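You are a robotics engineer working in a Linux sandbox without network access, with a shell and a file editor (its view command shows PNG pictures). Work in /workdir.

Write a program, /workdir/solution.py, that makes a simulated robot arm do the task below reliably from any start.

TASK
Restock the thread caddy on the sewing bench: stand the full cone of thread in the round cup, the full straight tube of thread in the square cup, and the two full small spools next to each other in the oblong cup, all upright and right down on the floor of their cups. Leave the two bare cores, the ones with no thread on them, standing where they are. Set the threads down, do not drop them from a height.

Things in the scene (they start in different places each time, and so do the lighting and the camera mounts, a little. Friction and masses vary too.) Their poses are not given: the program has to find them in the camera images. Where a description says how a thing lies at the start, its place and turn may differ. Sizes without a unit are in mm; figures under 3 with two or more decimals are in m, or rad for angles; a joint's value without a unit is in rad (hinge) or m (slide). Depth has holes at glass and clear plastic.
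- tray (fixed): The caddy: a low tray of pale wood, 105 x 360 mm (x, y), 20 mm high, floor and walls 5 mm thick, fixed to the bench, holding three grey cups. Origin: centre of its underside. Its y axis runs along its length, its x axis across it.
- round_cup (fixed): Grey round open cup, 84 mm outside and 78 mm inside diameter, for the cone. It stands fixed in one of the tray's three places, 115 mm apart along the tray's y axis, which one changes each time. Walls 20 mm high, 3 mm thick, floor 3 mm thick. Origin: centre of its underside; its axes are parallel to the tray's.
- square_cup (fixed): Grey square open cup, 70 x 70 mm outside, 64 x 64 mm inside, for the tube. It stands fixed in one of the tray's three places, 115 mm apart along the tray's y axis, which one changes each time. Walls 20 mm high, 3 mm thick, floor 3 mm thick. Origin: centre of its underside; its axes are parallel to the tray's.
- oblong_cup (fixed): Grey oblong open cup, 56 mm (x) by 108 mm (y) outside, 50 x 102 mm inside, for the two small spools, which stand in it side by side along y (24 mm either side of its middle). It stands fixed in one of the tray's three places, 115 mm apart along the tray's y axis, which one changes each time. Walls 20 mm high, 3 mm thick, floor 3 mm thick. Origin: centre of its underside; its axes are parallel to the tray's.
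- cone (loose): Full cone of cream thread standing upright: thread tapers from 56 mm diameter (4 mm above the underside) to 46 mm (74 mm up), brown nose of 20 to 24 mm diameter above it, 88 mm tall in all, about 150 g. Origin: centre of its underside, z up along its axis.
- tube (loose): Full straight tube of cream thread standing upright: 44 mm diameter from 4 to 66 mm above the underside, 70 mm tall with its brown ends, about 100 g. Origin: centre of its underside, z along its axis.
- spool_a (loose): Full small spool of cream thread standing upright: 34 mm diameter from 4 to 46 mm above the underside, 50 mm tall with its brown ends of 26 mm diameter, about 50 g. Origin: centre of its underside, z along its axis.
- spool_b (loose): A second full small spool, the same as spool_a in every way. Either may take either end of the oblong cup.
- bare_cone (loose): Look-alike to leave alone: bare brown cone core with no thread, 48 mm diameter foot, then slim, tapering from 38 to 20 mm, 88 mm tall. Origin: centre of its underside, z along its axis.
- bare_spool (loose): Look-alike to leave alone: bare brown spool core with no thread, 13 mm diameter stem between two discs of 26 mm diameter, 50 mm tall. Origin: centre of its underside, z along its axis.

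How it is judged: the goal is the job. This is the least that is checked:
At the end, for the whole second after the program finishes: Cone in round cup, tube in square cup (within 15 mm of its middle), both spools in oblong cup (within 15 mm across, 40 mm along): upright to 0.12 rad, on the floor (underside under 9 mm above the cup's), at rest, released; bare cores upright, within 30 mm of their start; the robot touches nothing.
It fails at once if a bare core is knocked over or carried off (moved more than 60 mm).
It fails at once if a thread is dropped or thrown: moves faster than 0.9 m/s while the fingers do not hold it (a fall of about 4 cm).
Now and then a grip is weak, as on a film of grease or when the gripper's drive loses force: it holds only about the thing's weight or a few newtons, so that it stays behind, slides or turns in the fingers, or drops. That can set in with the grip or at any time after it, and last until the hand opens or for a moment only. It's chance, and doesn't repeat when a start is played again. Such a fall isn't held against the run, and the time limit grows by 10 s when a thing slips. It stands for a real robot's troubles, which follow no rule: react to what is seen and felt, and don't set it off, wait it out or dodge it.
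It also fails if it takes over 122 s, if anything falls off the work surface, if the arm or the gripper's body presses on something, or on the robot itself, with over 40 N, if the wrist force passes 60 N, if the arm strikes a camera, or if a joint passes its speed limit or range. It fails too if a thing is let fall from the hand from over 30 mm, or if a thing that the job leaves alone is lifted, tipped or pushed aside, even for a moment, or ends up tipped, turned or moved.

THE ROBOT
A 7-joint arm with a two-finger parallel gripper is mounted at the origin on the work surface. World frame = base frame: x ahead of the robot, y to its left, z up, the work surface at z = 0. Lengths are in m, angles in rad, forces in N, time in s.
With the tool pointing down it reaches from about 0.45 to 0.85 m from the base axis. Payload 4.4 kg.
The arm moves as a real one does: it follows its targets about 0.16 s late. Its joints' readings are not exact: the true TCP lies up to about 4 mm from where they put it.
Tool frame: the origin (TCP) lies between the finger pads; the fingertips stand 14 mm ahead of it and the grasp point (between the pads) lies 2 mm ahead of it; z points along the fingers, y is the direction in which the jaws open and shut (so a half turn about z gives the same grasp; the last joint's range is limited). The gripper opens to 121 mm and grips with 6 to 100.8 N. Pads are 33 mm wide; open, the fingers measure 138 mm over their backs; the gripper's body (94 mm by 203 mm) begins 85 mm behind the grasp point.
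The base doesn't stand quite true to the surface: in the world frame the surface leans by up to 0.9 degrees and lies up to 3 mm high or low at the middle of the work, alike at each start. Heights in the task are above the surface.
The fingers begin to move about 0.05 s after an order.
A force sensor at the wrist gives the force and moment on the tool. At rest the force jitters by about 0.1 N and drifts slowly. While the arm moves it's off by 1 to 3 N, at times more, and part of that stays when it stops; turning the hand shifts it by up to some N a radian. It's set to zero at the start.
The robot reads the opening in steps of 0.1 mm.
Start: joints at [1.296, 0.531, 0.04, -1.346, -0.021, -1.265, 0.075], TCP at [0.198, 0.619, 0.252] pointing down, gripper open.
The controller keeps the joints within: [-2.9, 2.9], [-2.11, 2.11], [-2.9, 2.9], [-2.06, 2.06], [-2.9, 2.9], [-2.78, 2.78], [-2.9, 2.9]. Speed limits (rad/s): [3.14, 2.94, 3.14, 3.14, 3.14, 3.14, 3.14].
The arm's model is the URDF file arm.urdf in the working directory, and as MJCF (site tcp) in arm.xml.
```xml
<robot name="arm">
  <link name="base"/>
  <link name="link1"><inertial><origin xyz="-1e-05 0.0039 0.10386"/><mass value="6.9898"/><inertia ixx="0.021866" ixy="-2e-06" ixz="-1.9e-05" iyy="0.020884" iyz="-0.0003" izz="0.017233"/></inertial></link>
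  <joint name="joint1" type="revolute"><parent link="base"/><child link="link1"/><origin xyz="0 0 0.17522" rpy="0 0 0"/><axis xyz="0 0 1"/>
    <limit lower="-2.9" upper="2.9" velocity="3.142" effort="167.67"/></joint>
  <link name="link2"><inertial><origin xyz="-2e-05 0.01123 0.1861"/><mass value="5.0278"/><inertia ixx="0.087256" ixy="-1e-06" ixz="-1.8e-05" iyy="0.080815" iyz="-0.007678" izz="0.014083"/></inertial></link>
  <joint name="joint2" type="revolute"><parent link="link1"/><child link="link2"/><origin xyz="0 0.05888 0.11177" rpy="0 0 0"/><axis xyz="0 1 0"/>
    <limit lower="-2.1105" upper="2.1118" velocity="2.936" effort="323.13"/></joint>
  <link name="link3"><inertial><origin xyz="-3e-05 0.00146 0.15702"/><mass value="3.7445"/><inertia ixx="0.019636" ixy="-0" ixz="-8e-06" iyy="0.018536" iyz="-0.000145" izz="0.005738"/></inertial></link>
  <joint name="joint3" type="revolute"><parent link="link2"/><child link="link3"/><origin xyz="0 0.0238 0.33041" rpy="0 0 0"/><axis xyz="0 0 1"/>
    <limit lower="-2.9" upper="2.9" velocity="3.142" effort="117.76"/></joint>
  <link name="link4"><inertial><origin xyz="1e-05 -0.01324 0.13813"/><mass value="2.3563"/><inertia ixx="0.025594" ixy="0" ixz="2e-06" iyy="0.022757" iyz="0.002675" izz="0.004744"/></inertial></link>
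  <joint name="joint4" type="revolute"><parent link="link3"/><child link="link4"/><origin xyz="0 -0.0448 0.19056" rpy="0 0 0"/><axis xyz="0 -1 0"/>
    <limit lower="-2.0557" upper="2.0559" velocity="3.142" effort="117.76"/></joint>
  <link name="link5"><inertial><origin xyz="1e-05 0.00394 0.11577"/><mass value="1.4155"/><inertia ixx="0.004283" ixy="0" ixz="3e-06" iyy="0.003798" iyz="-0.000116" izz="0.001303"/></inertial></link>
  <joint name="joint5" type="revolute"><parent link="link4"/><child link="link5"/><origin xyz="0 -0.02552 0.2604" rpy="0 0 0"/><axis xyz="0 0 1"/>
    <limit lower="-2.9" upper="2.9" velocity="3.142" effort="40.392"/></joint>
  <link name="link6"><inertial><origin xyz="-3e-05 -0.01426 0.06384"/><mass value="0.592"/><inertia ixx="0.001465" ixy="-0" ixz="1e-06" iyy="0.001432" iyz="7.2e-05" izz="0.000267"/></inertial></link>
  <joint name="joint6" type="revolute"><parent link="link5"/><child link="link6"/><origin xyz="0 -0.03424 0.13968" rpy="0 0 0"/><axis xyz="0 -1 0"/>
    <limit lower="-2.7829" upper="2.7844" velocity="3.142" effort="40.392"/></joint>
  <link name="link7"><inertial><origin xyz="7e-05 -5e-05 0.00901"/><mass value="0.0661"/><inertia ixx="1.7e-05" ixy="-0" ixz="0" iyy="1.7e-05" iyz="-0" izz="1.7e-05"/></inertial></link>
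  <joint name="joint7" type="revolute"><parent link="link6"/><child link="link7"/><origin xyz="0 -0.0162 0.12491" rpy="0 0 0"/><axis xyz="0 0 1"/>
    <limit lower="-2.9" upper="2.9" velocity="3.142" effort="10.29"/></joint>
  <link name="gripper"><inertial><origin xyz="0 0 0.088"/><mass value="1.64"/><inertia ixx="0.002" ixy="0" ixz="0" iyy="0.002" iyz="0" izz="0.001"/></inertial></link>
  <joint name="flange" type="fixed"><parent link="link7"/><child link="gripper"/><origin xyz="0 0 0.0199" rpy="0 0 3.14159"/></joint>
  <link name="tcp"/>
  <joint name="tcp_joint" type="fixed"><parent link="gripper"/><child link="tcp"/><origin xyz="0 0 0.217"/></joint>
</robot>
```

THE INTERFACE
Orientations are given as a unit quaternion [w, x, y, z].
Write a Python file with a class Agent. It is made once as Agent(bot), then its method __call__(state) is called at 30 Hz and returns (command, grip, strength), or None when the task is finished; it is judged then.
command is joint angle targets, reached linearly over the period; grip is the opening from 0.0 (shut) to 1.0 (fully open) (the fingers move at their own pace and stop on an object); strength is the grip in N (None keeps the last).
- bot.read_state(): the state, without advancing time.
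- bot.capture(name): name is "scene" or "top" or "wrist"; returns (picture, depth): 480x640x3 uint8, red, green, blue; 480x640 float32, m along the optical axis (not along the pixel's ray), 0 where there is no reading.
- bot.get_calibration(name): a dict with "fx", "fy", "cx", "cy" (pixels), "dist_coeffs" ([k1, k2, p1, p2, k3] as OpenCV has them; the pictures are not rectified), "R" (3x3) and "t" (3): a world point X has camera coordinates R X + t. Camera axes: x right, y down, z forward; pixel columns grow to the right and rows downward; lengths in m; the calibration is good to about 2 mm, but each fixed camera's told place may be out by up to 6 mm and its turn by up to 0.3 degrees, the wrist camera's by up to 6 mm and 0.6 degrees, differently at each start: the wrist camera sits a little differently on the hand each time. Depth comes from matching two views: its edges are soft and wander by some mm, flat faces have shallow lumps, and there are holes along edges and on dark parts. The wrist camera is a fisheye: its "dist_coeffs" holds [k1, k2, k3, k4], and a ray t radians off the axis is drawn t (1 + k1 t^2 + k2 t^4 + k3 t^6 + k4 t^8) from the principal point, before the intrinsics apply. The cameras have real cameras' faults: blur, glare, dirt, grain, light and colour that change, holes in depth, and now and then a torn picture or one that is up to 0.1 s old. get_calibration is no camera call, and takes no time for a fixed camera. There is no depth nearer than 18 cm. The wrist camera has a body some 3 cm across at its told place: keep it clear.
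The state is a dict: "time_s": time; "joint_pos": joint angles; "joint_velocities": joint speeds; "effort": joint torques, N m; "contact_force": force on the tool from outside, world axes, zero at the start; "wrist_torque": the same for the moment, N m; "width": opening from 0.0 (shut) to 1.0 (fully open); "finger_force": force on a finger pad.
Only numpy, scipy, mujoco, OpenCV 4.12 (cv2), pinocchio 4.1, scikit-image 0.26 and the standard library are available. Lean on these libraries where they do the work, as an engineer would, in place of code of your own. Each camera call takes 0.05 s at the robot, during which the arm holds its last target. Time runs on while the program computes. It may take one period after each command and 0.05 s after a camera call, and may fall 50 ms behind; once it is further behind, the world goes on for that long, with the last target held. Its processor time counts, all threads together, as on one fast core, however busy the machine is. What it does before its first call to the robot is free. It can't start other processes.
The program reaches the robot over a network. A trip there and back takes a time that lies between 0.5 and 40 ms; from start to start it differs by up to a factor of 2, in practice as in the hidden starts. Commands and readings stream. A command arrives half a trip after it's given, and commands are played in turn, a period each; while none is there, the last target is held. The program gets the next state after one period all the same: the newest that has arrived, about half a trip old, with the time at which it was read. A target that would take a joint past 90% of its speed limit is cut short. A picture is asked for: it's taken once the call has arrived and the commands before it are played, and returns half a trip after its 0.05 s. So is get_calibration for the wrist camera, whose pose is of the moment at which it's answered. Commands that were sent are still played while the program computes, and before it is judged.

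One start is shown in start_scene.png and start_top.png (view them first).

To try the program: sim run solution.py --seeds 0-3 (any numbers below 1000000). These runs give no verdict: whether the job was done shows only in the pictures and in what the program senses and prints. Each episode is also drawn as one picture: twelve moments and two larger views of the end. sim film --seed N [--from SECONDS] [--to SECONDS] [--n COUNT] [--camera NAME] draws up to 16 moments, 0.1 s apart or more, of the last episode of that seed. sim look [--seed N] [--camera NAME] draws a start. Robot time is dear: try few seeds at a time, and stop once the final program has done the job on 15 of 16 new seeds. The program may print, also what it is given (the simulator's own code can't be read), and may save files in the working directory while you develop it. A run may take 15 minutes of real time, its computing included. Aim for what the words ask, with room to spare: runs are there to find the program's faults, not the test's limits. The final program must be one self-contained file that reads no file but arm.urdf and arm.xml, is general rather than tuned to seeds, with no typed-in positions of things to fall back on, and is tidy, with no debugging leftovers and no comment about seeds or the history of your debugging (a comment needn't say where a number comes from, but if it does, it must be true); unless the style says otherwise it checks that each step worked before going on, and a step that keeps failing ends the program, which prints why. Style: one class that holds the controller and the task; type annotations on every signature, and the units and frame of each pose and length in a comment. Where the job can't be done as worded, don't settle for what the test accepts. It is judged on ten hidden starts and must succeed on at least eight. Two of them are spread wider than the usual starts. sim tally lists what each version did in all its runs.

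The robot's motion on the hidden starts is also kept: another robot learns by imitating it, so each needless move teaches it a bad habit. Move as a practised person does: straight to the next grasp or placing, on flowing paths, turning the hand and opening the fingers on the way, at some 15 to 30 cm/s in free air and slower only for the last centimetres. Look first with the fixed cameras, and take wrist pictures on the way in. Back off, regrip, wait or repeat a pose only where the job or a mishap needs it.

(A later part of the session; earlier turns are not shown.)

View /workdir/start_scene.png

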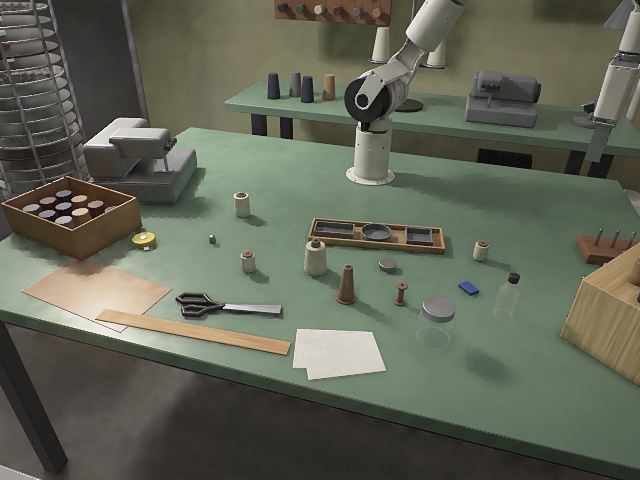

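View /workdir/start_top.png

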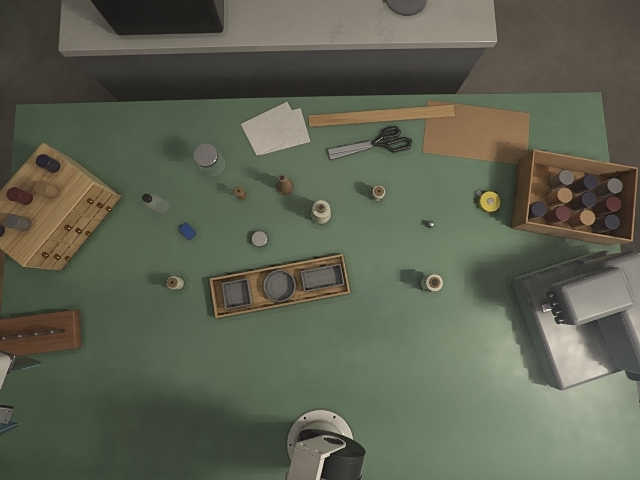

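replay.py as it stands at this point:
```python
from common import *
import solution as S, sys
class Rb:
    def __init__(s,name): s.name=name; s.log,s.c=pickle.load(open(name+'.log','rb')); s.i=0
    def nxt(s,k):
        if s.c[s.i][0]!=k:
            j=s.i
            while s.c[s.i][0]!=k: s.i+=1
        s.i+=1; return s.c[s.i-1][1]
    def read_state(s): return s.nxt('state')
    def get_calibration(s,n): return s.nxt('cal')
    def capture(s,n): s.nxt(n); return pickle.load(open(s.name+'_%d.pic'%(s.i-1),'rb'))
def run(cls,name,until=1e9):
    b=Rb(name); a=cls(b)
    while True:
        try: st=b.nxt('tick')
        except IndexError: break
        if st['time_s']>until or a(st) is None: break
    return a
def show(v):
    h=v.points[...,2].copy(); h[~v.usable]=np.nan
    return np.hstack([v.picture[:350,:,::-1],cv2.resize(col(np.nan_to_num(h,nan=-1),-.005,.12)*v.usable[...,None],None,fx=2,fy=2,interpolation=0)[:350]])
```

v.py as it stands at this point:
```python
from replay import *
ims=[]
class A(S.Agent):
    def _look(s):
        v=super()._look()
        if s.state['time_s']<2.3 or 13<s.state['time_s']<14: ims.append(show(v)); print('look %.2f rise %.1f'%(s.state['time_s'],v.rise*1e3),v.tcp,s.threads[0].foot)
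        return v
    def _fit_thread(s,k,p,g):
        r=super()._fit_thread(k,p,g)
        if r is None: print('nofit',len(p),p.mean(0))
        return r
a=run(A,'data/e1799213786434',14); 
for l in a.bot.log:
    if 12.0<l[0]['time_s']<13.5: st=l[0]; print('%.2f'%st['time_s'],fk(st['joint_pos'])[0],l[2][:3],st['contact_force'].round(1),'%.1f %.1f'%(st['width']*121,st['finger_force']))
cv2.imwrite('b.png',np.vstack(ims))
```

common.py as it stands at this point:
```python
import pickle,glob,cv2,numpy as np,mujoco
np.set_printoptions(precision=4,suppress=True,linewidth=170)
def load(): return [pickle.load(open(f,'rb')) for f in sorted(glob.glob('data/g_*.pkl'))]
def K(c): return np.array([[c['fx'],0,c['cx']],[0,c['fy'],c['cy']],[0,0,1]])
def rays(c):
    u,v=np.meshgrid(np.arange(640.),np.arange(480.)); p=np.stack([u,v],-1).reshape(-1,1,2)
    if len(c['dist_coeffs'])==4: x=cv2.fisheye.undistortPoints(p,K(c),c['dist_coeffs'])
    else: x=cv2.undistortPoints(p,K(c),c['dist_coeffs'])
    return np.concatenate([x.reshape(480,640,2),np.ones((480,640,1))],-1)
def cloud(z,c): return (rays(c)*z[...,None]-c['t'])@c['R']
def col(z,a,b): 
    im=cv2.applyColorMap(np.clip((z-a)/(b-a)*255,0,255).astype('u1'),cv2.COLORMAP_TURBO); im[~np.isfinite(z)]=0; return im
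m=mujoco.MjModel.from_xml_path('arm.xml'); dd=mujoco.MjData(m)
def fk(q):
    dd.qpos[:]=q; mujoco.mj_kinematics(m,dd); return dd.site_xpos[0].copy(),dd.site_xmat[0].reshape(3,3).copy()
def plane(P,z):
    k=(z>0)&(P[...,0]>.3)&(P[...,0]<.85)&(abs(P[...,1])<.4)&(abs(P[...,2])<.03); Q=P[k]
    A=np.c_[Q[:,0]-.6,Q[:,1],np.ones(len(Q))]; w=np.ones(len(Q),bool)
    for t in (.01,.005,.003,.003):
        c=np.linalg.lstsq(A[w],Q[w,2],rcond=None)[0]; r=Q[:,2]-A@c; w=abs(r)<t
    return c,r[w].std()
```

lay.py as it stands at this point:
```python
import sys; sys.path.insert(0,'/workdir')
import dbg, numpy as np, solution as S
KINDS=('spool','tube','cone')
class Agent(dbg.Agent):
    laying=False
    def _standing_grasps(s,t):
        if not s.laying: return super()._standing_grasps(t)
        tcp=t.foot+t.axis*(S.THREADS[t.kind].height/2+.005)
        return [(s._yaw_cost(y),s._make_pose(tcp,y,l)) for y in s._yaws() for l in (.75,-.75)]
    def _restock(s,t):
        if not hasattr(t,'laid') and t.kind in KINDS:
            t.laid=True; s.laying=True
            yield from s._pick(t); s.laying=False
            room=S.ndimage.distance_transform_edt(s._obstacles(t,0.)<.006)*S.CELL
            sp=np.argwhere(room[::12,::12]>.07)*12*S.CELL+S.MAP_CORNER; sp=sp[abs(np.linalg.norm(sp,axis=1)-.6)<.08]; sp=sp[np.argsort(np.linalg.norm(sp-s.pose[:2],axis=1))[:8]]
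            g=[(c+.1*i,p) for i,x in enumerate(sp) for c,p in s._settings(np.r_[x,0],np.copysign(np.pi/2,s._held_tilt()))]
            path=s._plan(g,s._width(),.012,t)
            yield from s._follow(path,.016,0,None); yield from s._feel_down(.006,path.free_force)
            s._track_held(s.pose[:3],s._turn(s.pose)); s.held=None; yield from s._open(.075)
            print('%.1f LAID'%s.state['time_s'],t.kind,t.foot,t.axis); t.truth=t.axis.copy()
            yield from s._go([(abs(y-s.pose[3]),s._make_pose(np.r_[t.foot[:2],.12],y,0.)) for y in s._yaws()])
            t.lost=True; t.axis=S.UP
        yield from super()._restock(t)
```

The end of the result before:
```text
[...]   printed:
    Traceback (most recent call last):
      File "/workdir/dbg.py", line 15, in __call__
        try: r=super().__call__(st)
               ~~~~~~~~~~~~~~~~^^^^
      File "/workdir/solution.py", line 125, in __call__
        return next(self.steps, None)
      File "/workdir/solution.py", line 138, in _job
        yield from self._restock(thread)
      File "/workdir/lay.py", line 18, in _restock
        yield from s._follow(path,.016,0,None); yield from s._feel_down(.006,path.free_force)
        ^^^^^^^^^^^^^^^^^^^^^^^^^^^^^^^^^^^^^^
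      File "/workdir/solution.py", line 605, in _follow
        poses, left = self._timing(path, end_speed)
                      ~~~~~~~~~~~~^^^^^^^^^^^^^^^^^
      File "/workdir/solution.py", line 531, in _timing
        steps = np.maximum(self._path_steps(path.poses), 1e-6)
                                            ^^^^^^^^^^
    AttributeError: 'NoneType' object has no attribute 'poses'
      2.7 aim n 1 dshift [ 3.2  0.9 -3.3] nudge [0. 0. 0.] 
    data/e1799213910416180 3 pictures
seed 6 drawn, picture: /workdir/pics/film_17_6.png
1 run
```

```bash
cd /workdir; wc -l solution.py; cat > v.py <<'E'
from replay import *
import lay
class A(lay.Agent):
    def __init__(s,b): S.Agent.__init__(s,b)
    __call__=S.Agent.__call__
    _aim=S.Agent._aim
    def _plan(s,g,o,d,t):
        if s.held:
            print(s.pose,s.held.foot,s.held.axis,s._held_tilt(),len(g))
            poses=np.array([p for _,p in g]); low=s._lowest(poses,s._hand_points([o]),s._obstacles(t,.003)); print(poses[:37:4],low[:37:4])
        return super()._plan(g,o,d,t)
    def _reaches(s,g):
        r=super()._reaches(g)
        if s.held: print('reach',g,r)
        return r
    def _trace(s,r):
        x=super()._trace(r); print('trace',x is not None); return x
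try: run(A,'data/e1799213910416180')
except AttributeError: pass
E
python v.py | head -50
```

```text
1187 solution.py
trace True
[ 0.565  0.234  0.03   1.522  0.75  -0.835] [0.02  0.    0.022] [-0.682  0.    -0.732] -0.75 296
[[ 0.606  0.161  0.017 -3.191 -0.821 -0.835]
 [ 0.592  0.187  0.017 -2.143 -0.821 -0.835]
 [ 0.562  0.189  0.017 -1.096 -0.821 -0.835]
 [ 0.546  0.163  0.017 -0.049 -0.821 -1.45 ]
 [ 0.56   0.137  0.017  0.998 -0.821 -0.973]
 [ 0.59   0.135  0.017  2.045 -0.821 -0.835]
 [ 0.606  0.161  0.017  3.093 -0.821 -0.835]
 [ 0.592  0.187  0.017  4.14  -0.821 -0.835]
 [ 0.562  0.189  0.017  5.187 -0.821 -0.835]
 [ 0.546  0.163  0.017  6.234 -0.821 -1.45 ]] [0.022 0.022 0.022 0.022 0.066 0.066 0.022 0.022 0.022 0.022]
```

```bash
cd /workdir; grep -c "def " solution.py; grep "def " solution.py | sed 's/(.*//' | sort | uniq -d; python - <<'E'
s=open('lay.py').read()
s=s.replace("s._make_pose(tcp,y,l)) for","s._make_pose(tcp+np.r_[np.sign(l)*.0105*s._heading(y),0],y,l)) for")
open('lay.py','w').write(s)
E
sim run lay.py --seeds 6-6
```

```text
91
        def line_up
        def misfit
seed 6: ran (74.25 s, 2.98 s of it while the program computed)
  peaks (forces smoothed over 0.04 s; joint_speed as a share of its limit): {'wrist_N': 15.16, 'joint_speed': 0.48}
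  printed:
      2.7 aim n 1 dshift [ 3.3  0.9 -3.4] nudge [0. 0. 0.] 
    6.2 LAID spool [0.648 0.198 0.017] [-0.049 -0.999  0.   ]
      7.9 watch True [0.646 0.15  0.016] [ 0.039  0.999 -0.003]
      9.3 aim n 1 dshift [ 0.   0.  -0.8] nudge [0.8 0.3 2.1] tilt 1.55 w 33.5
    10.5 s, spool: it touched down at the wrong height.
      10.8 put spool False off [233.1 202.6   8.2] tilt 1.555
      12.0 aim n 1 dshift [ 0.   0.  -0.1] nudge [ 0.7  0.5 -0.5] tilt 1.56 w 33.5
      13.0 put spool False off [232.4 238.7   8.1] tilt 1.553
      16.3 aim n 1 dshift [ 0.   0.  -1.2] nudge [0.3 0.5 0.2] tilt 0.89 w 28.5
      17.3 put spool False off [231.5 240.7  -7.9] tilt 0.005
      18.6 aim n 1 dshift [-0.3 -0.9  1.2] nudge [0. 0. 0.] 
      21.0 aim n 1 dshift [-0.8 -1.2  1.4] nudge [ 0.4 -0.2  0.3] tilt 0.00 w 33.5
      22.2 put spool True off [0.5 0.3 0.3] tilt 0.008
      23.9 aim n 1 dshift [-0.1 -2.7 -0.9] nudge [0. 0. 0.] 
    27.5 LAID spool [ 0.468 -0.234  0.015] [-0.049 -0.999  0.   ]
      29.0 watch True [ 0.465 -0.286  0.017] [ 0.051  0.999 -0.013]
      33.0 aim n 1 dshift [ 0.   0.  -1.3] nudge [ 1.2 -1.  -1. ] tilt 0.72 w 33.3
      34.0 put spool False off [  55.3 -145.    -7.9] tilt 0.012
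      35.2 aim n 1 dshift [ 0.1 -1.1 -0.2] nudge [0. 0. 0.] 
      37.1 aim n 1 dshift [-1.2  1.8  2.2] nudge [-0.3  0.3 -0.7] tilt 0.00 w 33.4
      38.2 put spool True off [0.1 0.7 0.1] tilt 0.017
      39.8 aim n 1 dshift [ 2.6  0.9 -0.3] nudge [0. 0. 0.] 
    43.2 LAID cone [0.576 0.126 0.024] [-0.306 -0.952  0.   ]
      45.1 watch True [0.553 0.057 0.018] [0.289 0.933 0.214]
    48.7 s, cone: the wrist camera does not show what was expected.
    49.5 s, cone: the wrist camera does not show what was expected.
    50.3 s, cone: the wrist camera does not show what was expected.
    51.9 s, cone: it did not stay as it was put.
      52.5 watch False [0.599 0.13  0.063] [-0.948 -0.315  0.046]
      53.8 watch False [0.599 0.13  0.063] [-0.948 -0.315  0.046]
      58.2 watch False [0.579 0.117 0.   ] [-0.948 -0.315  0.046]
    58.2 s, cone: the wrist camera does not show it.
      58.5 watch False [0.579 0.117 0.   ] [-0.948 -0.315  0.046]
      58.8 watch False [0.579 0.117 0.   ] [-0.948 -0.315  0.046]
      63.0 watch False [0.578 0.118 0.   ] [-0.948 -0.315  0.046]
    63.0 s, cone: the wrist camera does not show it.
      63.4 watch False [0.578 0.118 0.   ] [-0.948 -0.315  0.046]
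      63.6 watch False [0.578 0.118 0.   ] [-0.948 -0.315  0.046]
      67.9 watch False [0.579 0.117 0.   ] [-0.948 -0.315  0.046]
    67.9 s, cone: the wrist camera does not show it.
      68.2 watch False [0.579 0.117 0.   ] [-0.948 -0.315  0.046]
      68.5 watch False [0.579 0.117 0.   ] [-0.948 -0.315  0.046]
      72.7 watch False [0.577 0.117 0.   ] [-0.948 -0.315  0.046]
    72.7 s, cone: the wrist camera does not show it.
    Giving up: the cone could not be brought to its cup.
    data/e1799213934255894 65 pictures
seed 6 drawn, picture: /workdir/pics/film_18_6.png
1 run
```

```bash
cd /workdir; cat > v.py <<'E'
from common import *
n='data/e1799213934255894'; log,c=pickle.load(open(n+'.log','rb')); ims=[]
for i,x in enumerate(c):
    if x[0]=='wrist':
        t=c[i+1][1]['time_s']
        if t<54:
            im=pickle.load(open(n+'_%d.pic'%i,'rb'))[0][100:345,190:450,::-1].copy(); cv2.putText(im,'%.1f'%t,(5,15),0,.5,(0,0,255)); ims.append(im)
while len(ims)%7: ims.append(ims[0]*0)
cv2.imwrite('a.png',np.vstack([np.hstack(ims[i:i+7]) for i in range(0,len(ims),7)]))
E
python v.py
```

View /workdir/a.png

View /workdir/pics/film_18_6.png

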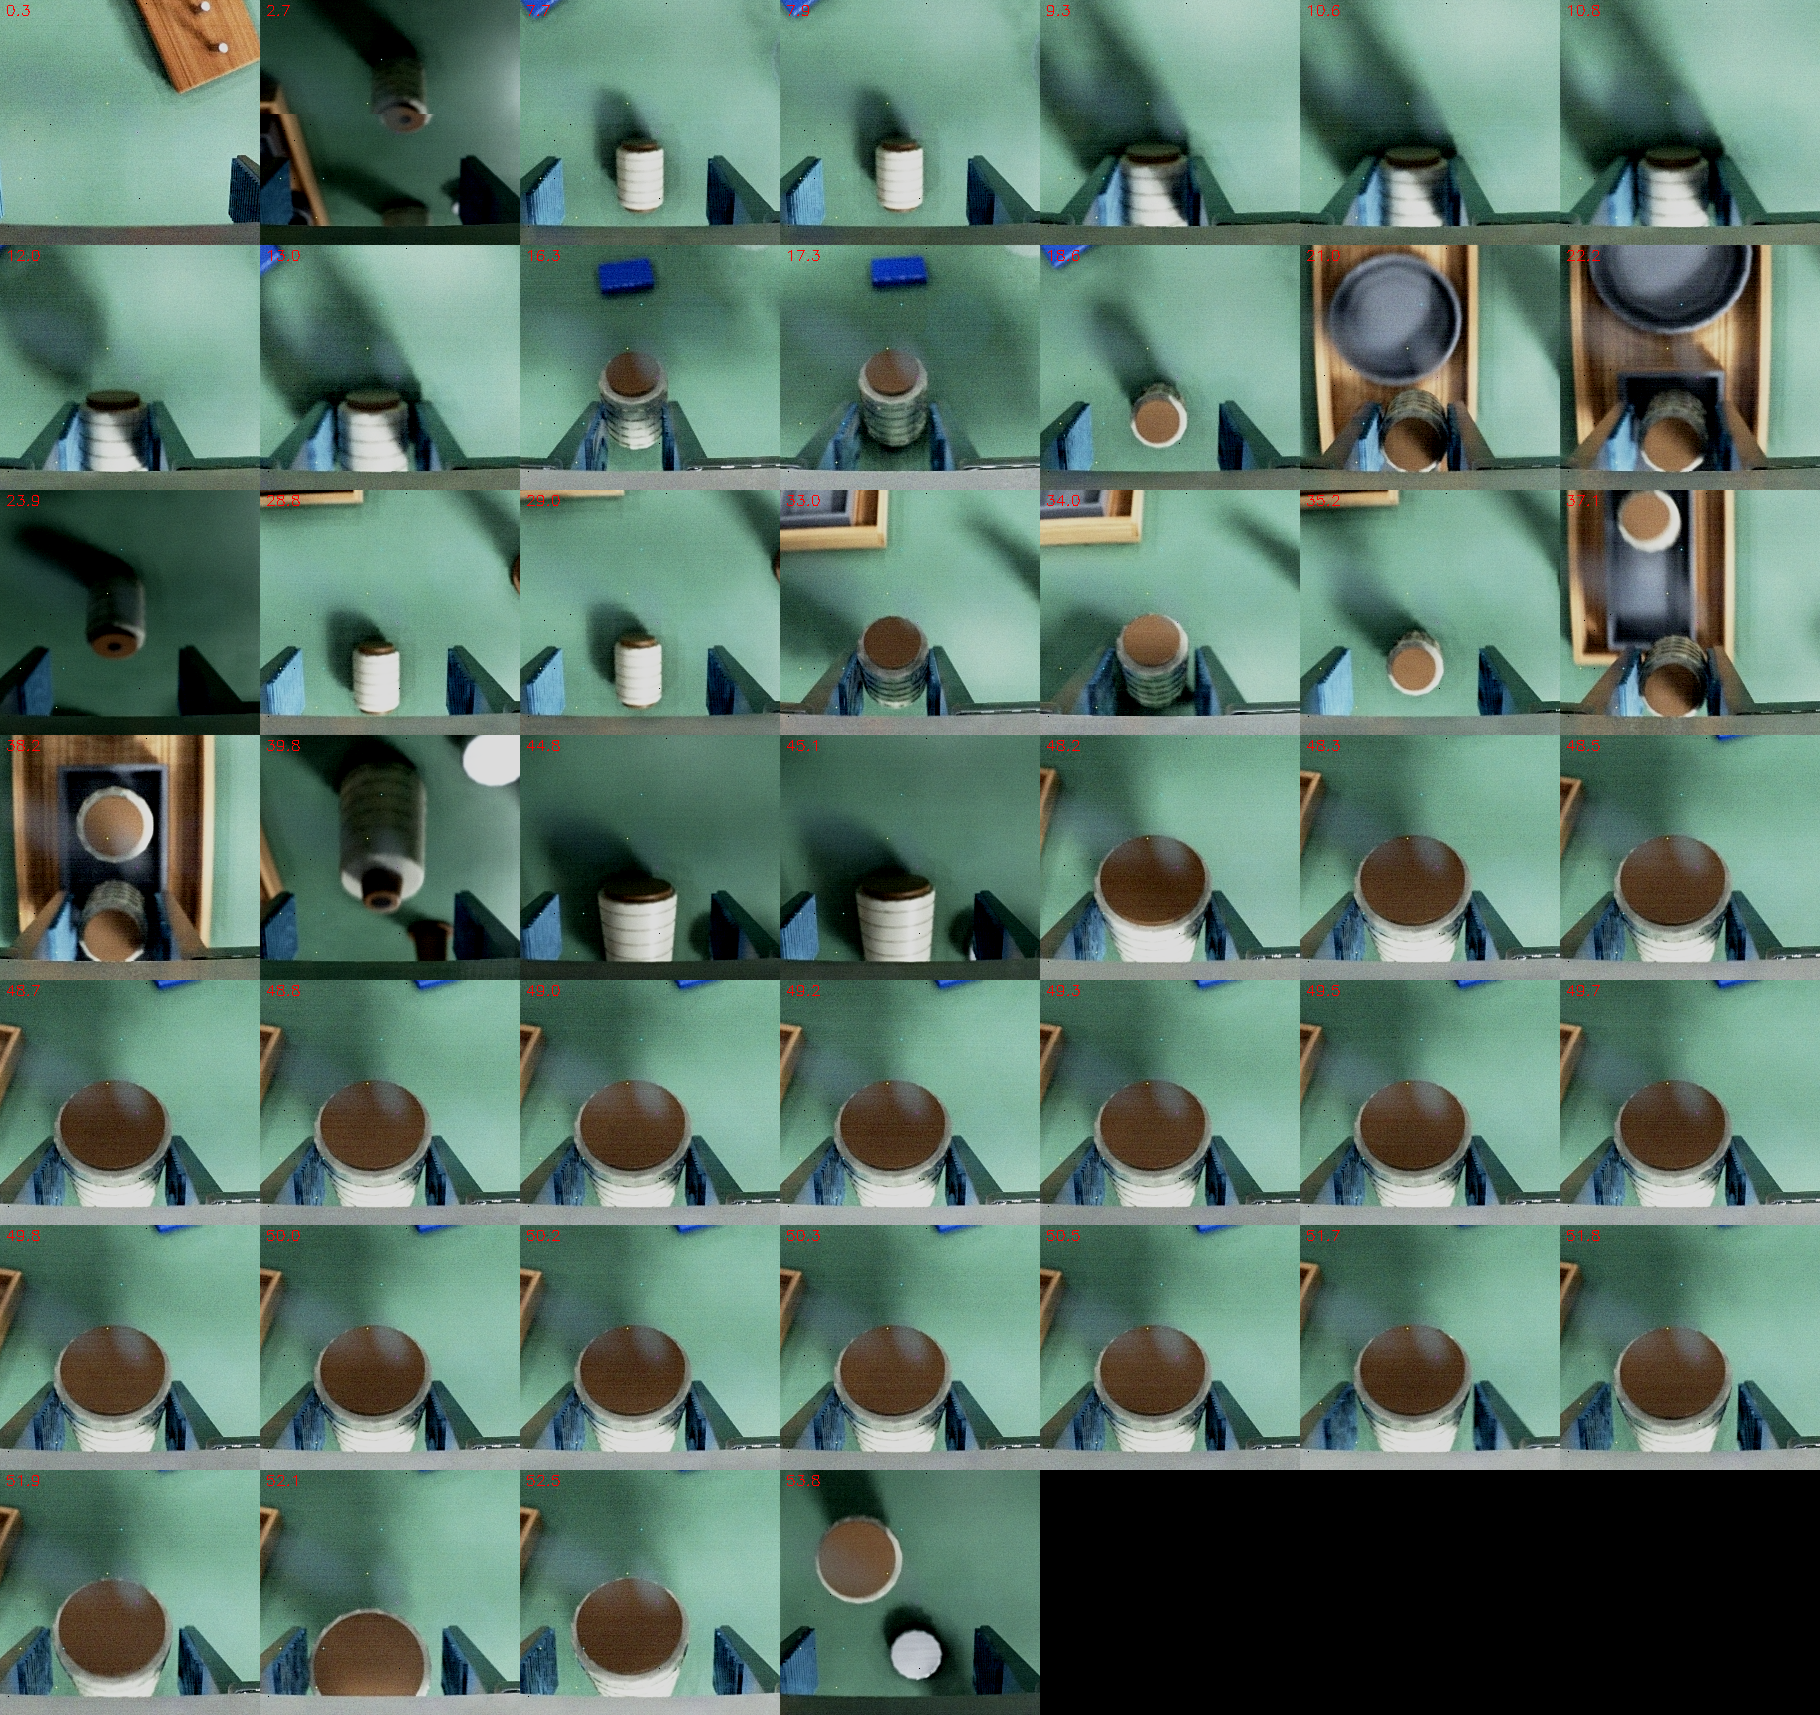

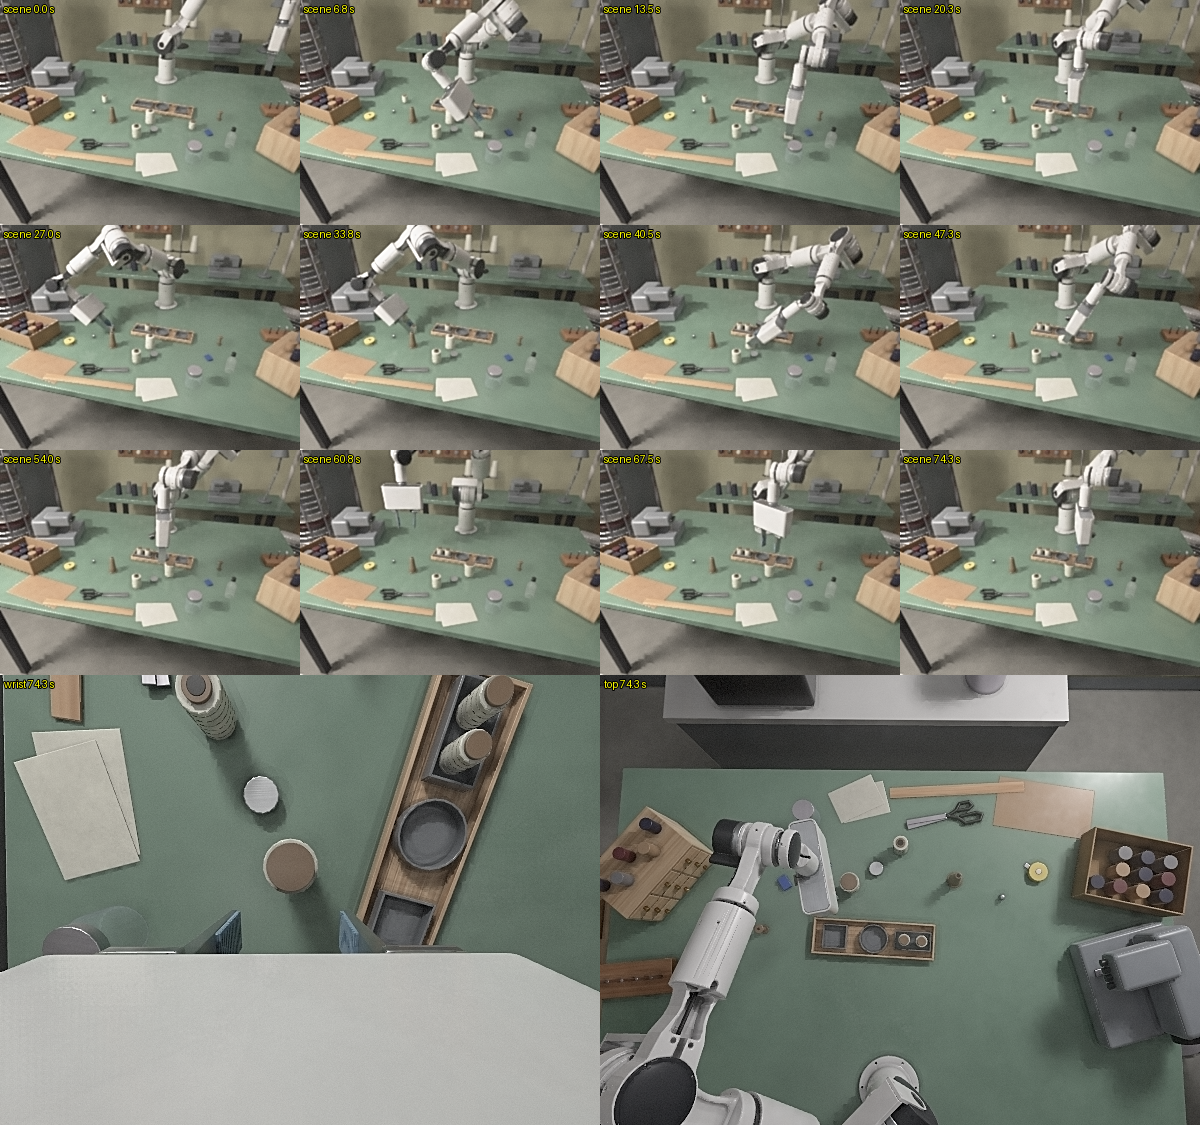

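```bash
cd /workdir; cat > v.py <<'E'
from replay import *
import lay,dbg
def ends(s,v,kind,foot,axis,tag):
    H=S.THREADS[kind].height; cam=s._camera('wrist'); eye=v.tcp+v.turn@cam.place
    for sg,c in ((1,foot+H*axis),(-1,foot)):
        f=sg*axis@(eye-c)/np.linalg.norm(eye-c)
        if f>.15:
            e1=np.cross(axis,np.eye(3)[abs(axis).argmin()]); e1/=np.linalg.norm(e1); e2=np.cross(axis,e1); an=np.linspace(0,6.28,16,endpoint=False)[:,None]; sp=np.cos(an)*e1+np.sin(an)*e2
            out=[]
            for r in (.0015,.003,.006,.0095,.0115):
                px=s._project((c+r*sp-v.tcp)@v.turn); g=cv2.remap(v.picture,px[None].astype('f4'),None,1)[0]; out.append(np.median(g[:,0]))
            print('%.1f'%s.state['time_s'],tag,kind,'face %.2f'%f,out,'ratio %.2f'%(out[0]/out[3]))
def mk(B):
  class A(B):
    def __init__(s,b): S.Agent.__init__(s,b)
    __call__=S.Agent.__call__
    _aim=S.Agent._aim
    def _measure(s,v,t):
        r=super()._measure(v,t)
        if r: ends(s,v,t.kind,*r,'free')
        return r
    def _plan(s,g,o,d,t):
        p=super()._plan(g,o,d,t)
        if t and not s.held and t.axis[2]<.8: print('   grasp',p.poses[-1],t.foot,t.axis)
        return p
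  return A
run(mk(lay.Agent),'data/e1799213934255894',47)
E
python v.py | grep -v "put\|watch"
```

```text
2.7 free spool face 0.63 [np.float64(51.0), np.float64(54.5), np.float64(59.0), np.float64(63.5), np.float64(60.5)] ratio 0.80
6.2 LAID spool [0.648 0.198 0.017] [-0.049 -0.999  0.   ]
7.9 free spool face 0.21 [np.float64(28.0), np.float64(29.5), np.float64(33.0), np.float64(37.5), np.float64(36.5)] ratio 0.75
   grasp [ 0.647  0.179  0.02   1.532  0.    -0.835] [0.646 0.15  0.016] [ 0.039  0.999 -0.003]
10.5 s, spool: it touched down at the wrong height.
10.8 free spool face 0.25 [np.float64(33.0), np.float64(30.5), np.float64(30.5), np.float64(27.0), np.float64(25.5)] ratio 1.22
   grasp [ 0.65   0.191  0.021  1.526  0.    -0.835] [0.649 0.162 0.016] [0.044 0.999 0.016]
13.0 free spool face 0.25 [np.float64(48.0), np.float64(50.0), np.float64(49.5), np.float64(48.0), np.float64(40.5)] ratio 1.00
   grasp [ 0.65   0.227  0.041  1.514  0.7   -0.835] [0.648 0.198 0.016] [0.057 0.998 0.018]
17.3 free spool face 0.78 [np.float64(91.0), np.float64(91.0), np.float64(91.0), np.float64(96.5), np.float64(92.5)] ratio 0.94
18.6 free spool face 0.97 [np.float64(131.0), np.float64(134.0), np.float64(133.5), np.float64(136.0), np.float64(131.0)] ratio 0.96
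22.2 free spool face 0.93 [np.float64(135.5), np.float64(133.0), np.float64(137.0), np.float64(134.0), np.float64(130.0)] ratio 1.01
23.9 free spool face 0.56 [np.float64(0.0), np.float64(8.0), np.float64(55.5), np.float64(57.5), np.float64(53.5)] ratio 0.00
27.5 LAID spool [ 0.468 -0.234  0.015] [-0.049 -0.999  0.   ]
29.0 free spool face 0.21 [np.float64(37.5), np.float64(40.5), np.float64(40.0), np.float64(45.5), np.float64(46.0)] ratio 0.82
   grasp [ 0.466 -0.257  0.028  1.52   0.84  -0.835] [ 0.465 -0.286  0.017] [ 0.051  0.999 -0.013]
34.0 free spool face 0.87 [np.float64(131.5), np.float64(134.0), np.float64(129.5), np.float64(132.5), np.float64(131.5)] ratio 0.99
35.2 free spool face 0.97 [np.float64(151.0), np.float64(153.0), np.float64(154.0), np.float64(153.0), np.float64(148.0)] ratio 0.99
38.2 free spool face 0.93 [np.float64(136.0), np.float64(134.0), np.float64(131.5), np.float64(133.0), np.float64(123.0)] ratio 1.02
39.8 free cone face 0.52 [np.float64(10.5), np.float64(12.0), np.float64(51.5), np.float64(85.0), np.float64(56.0)] ratio 0.12
43.2 LAID cone [0.576 0.126 0.024] [-0.306 -0.952  0.   ]
45.1 free cone face 0.39 [np.float64(0.0), np.float64(0.0), np.float64(0.0), np.float64(0.0), np.float64(3.5)] ratio nan
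   grasp [ 0.567  0.102  0.039  1.271  0.7   -0.835] [0.553 0.057 0.018] [0.289 0.933 0.214]
/workdir/v.py:12: RuntimeWarning: invalid value encountered in scalar divide
  print('%.1f'%s.state['time_s'],tag,kind,'face %.2f'%f,out,'ratio %.2f'%(out[0]/out[3]))
```

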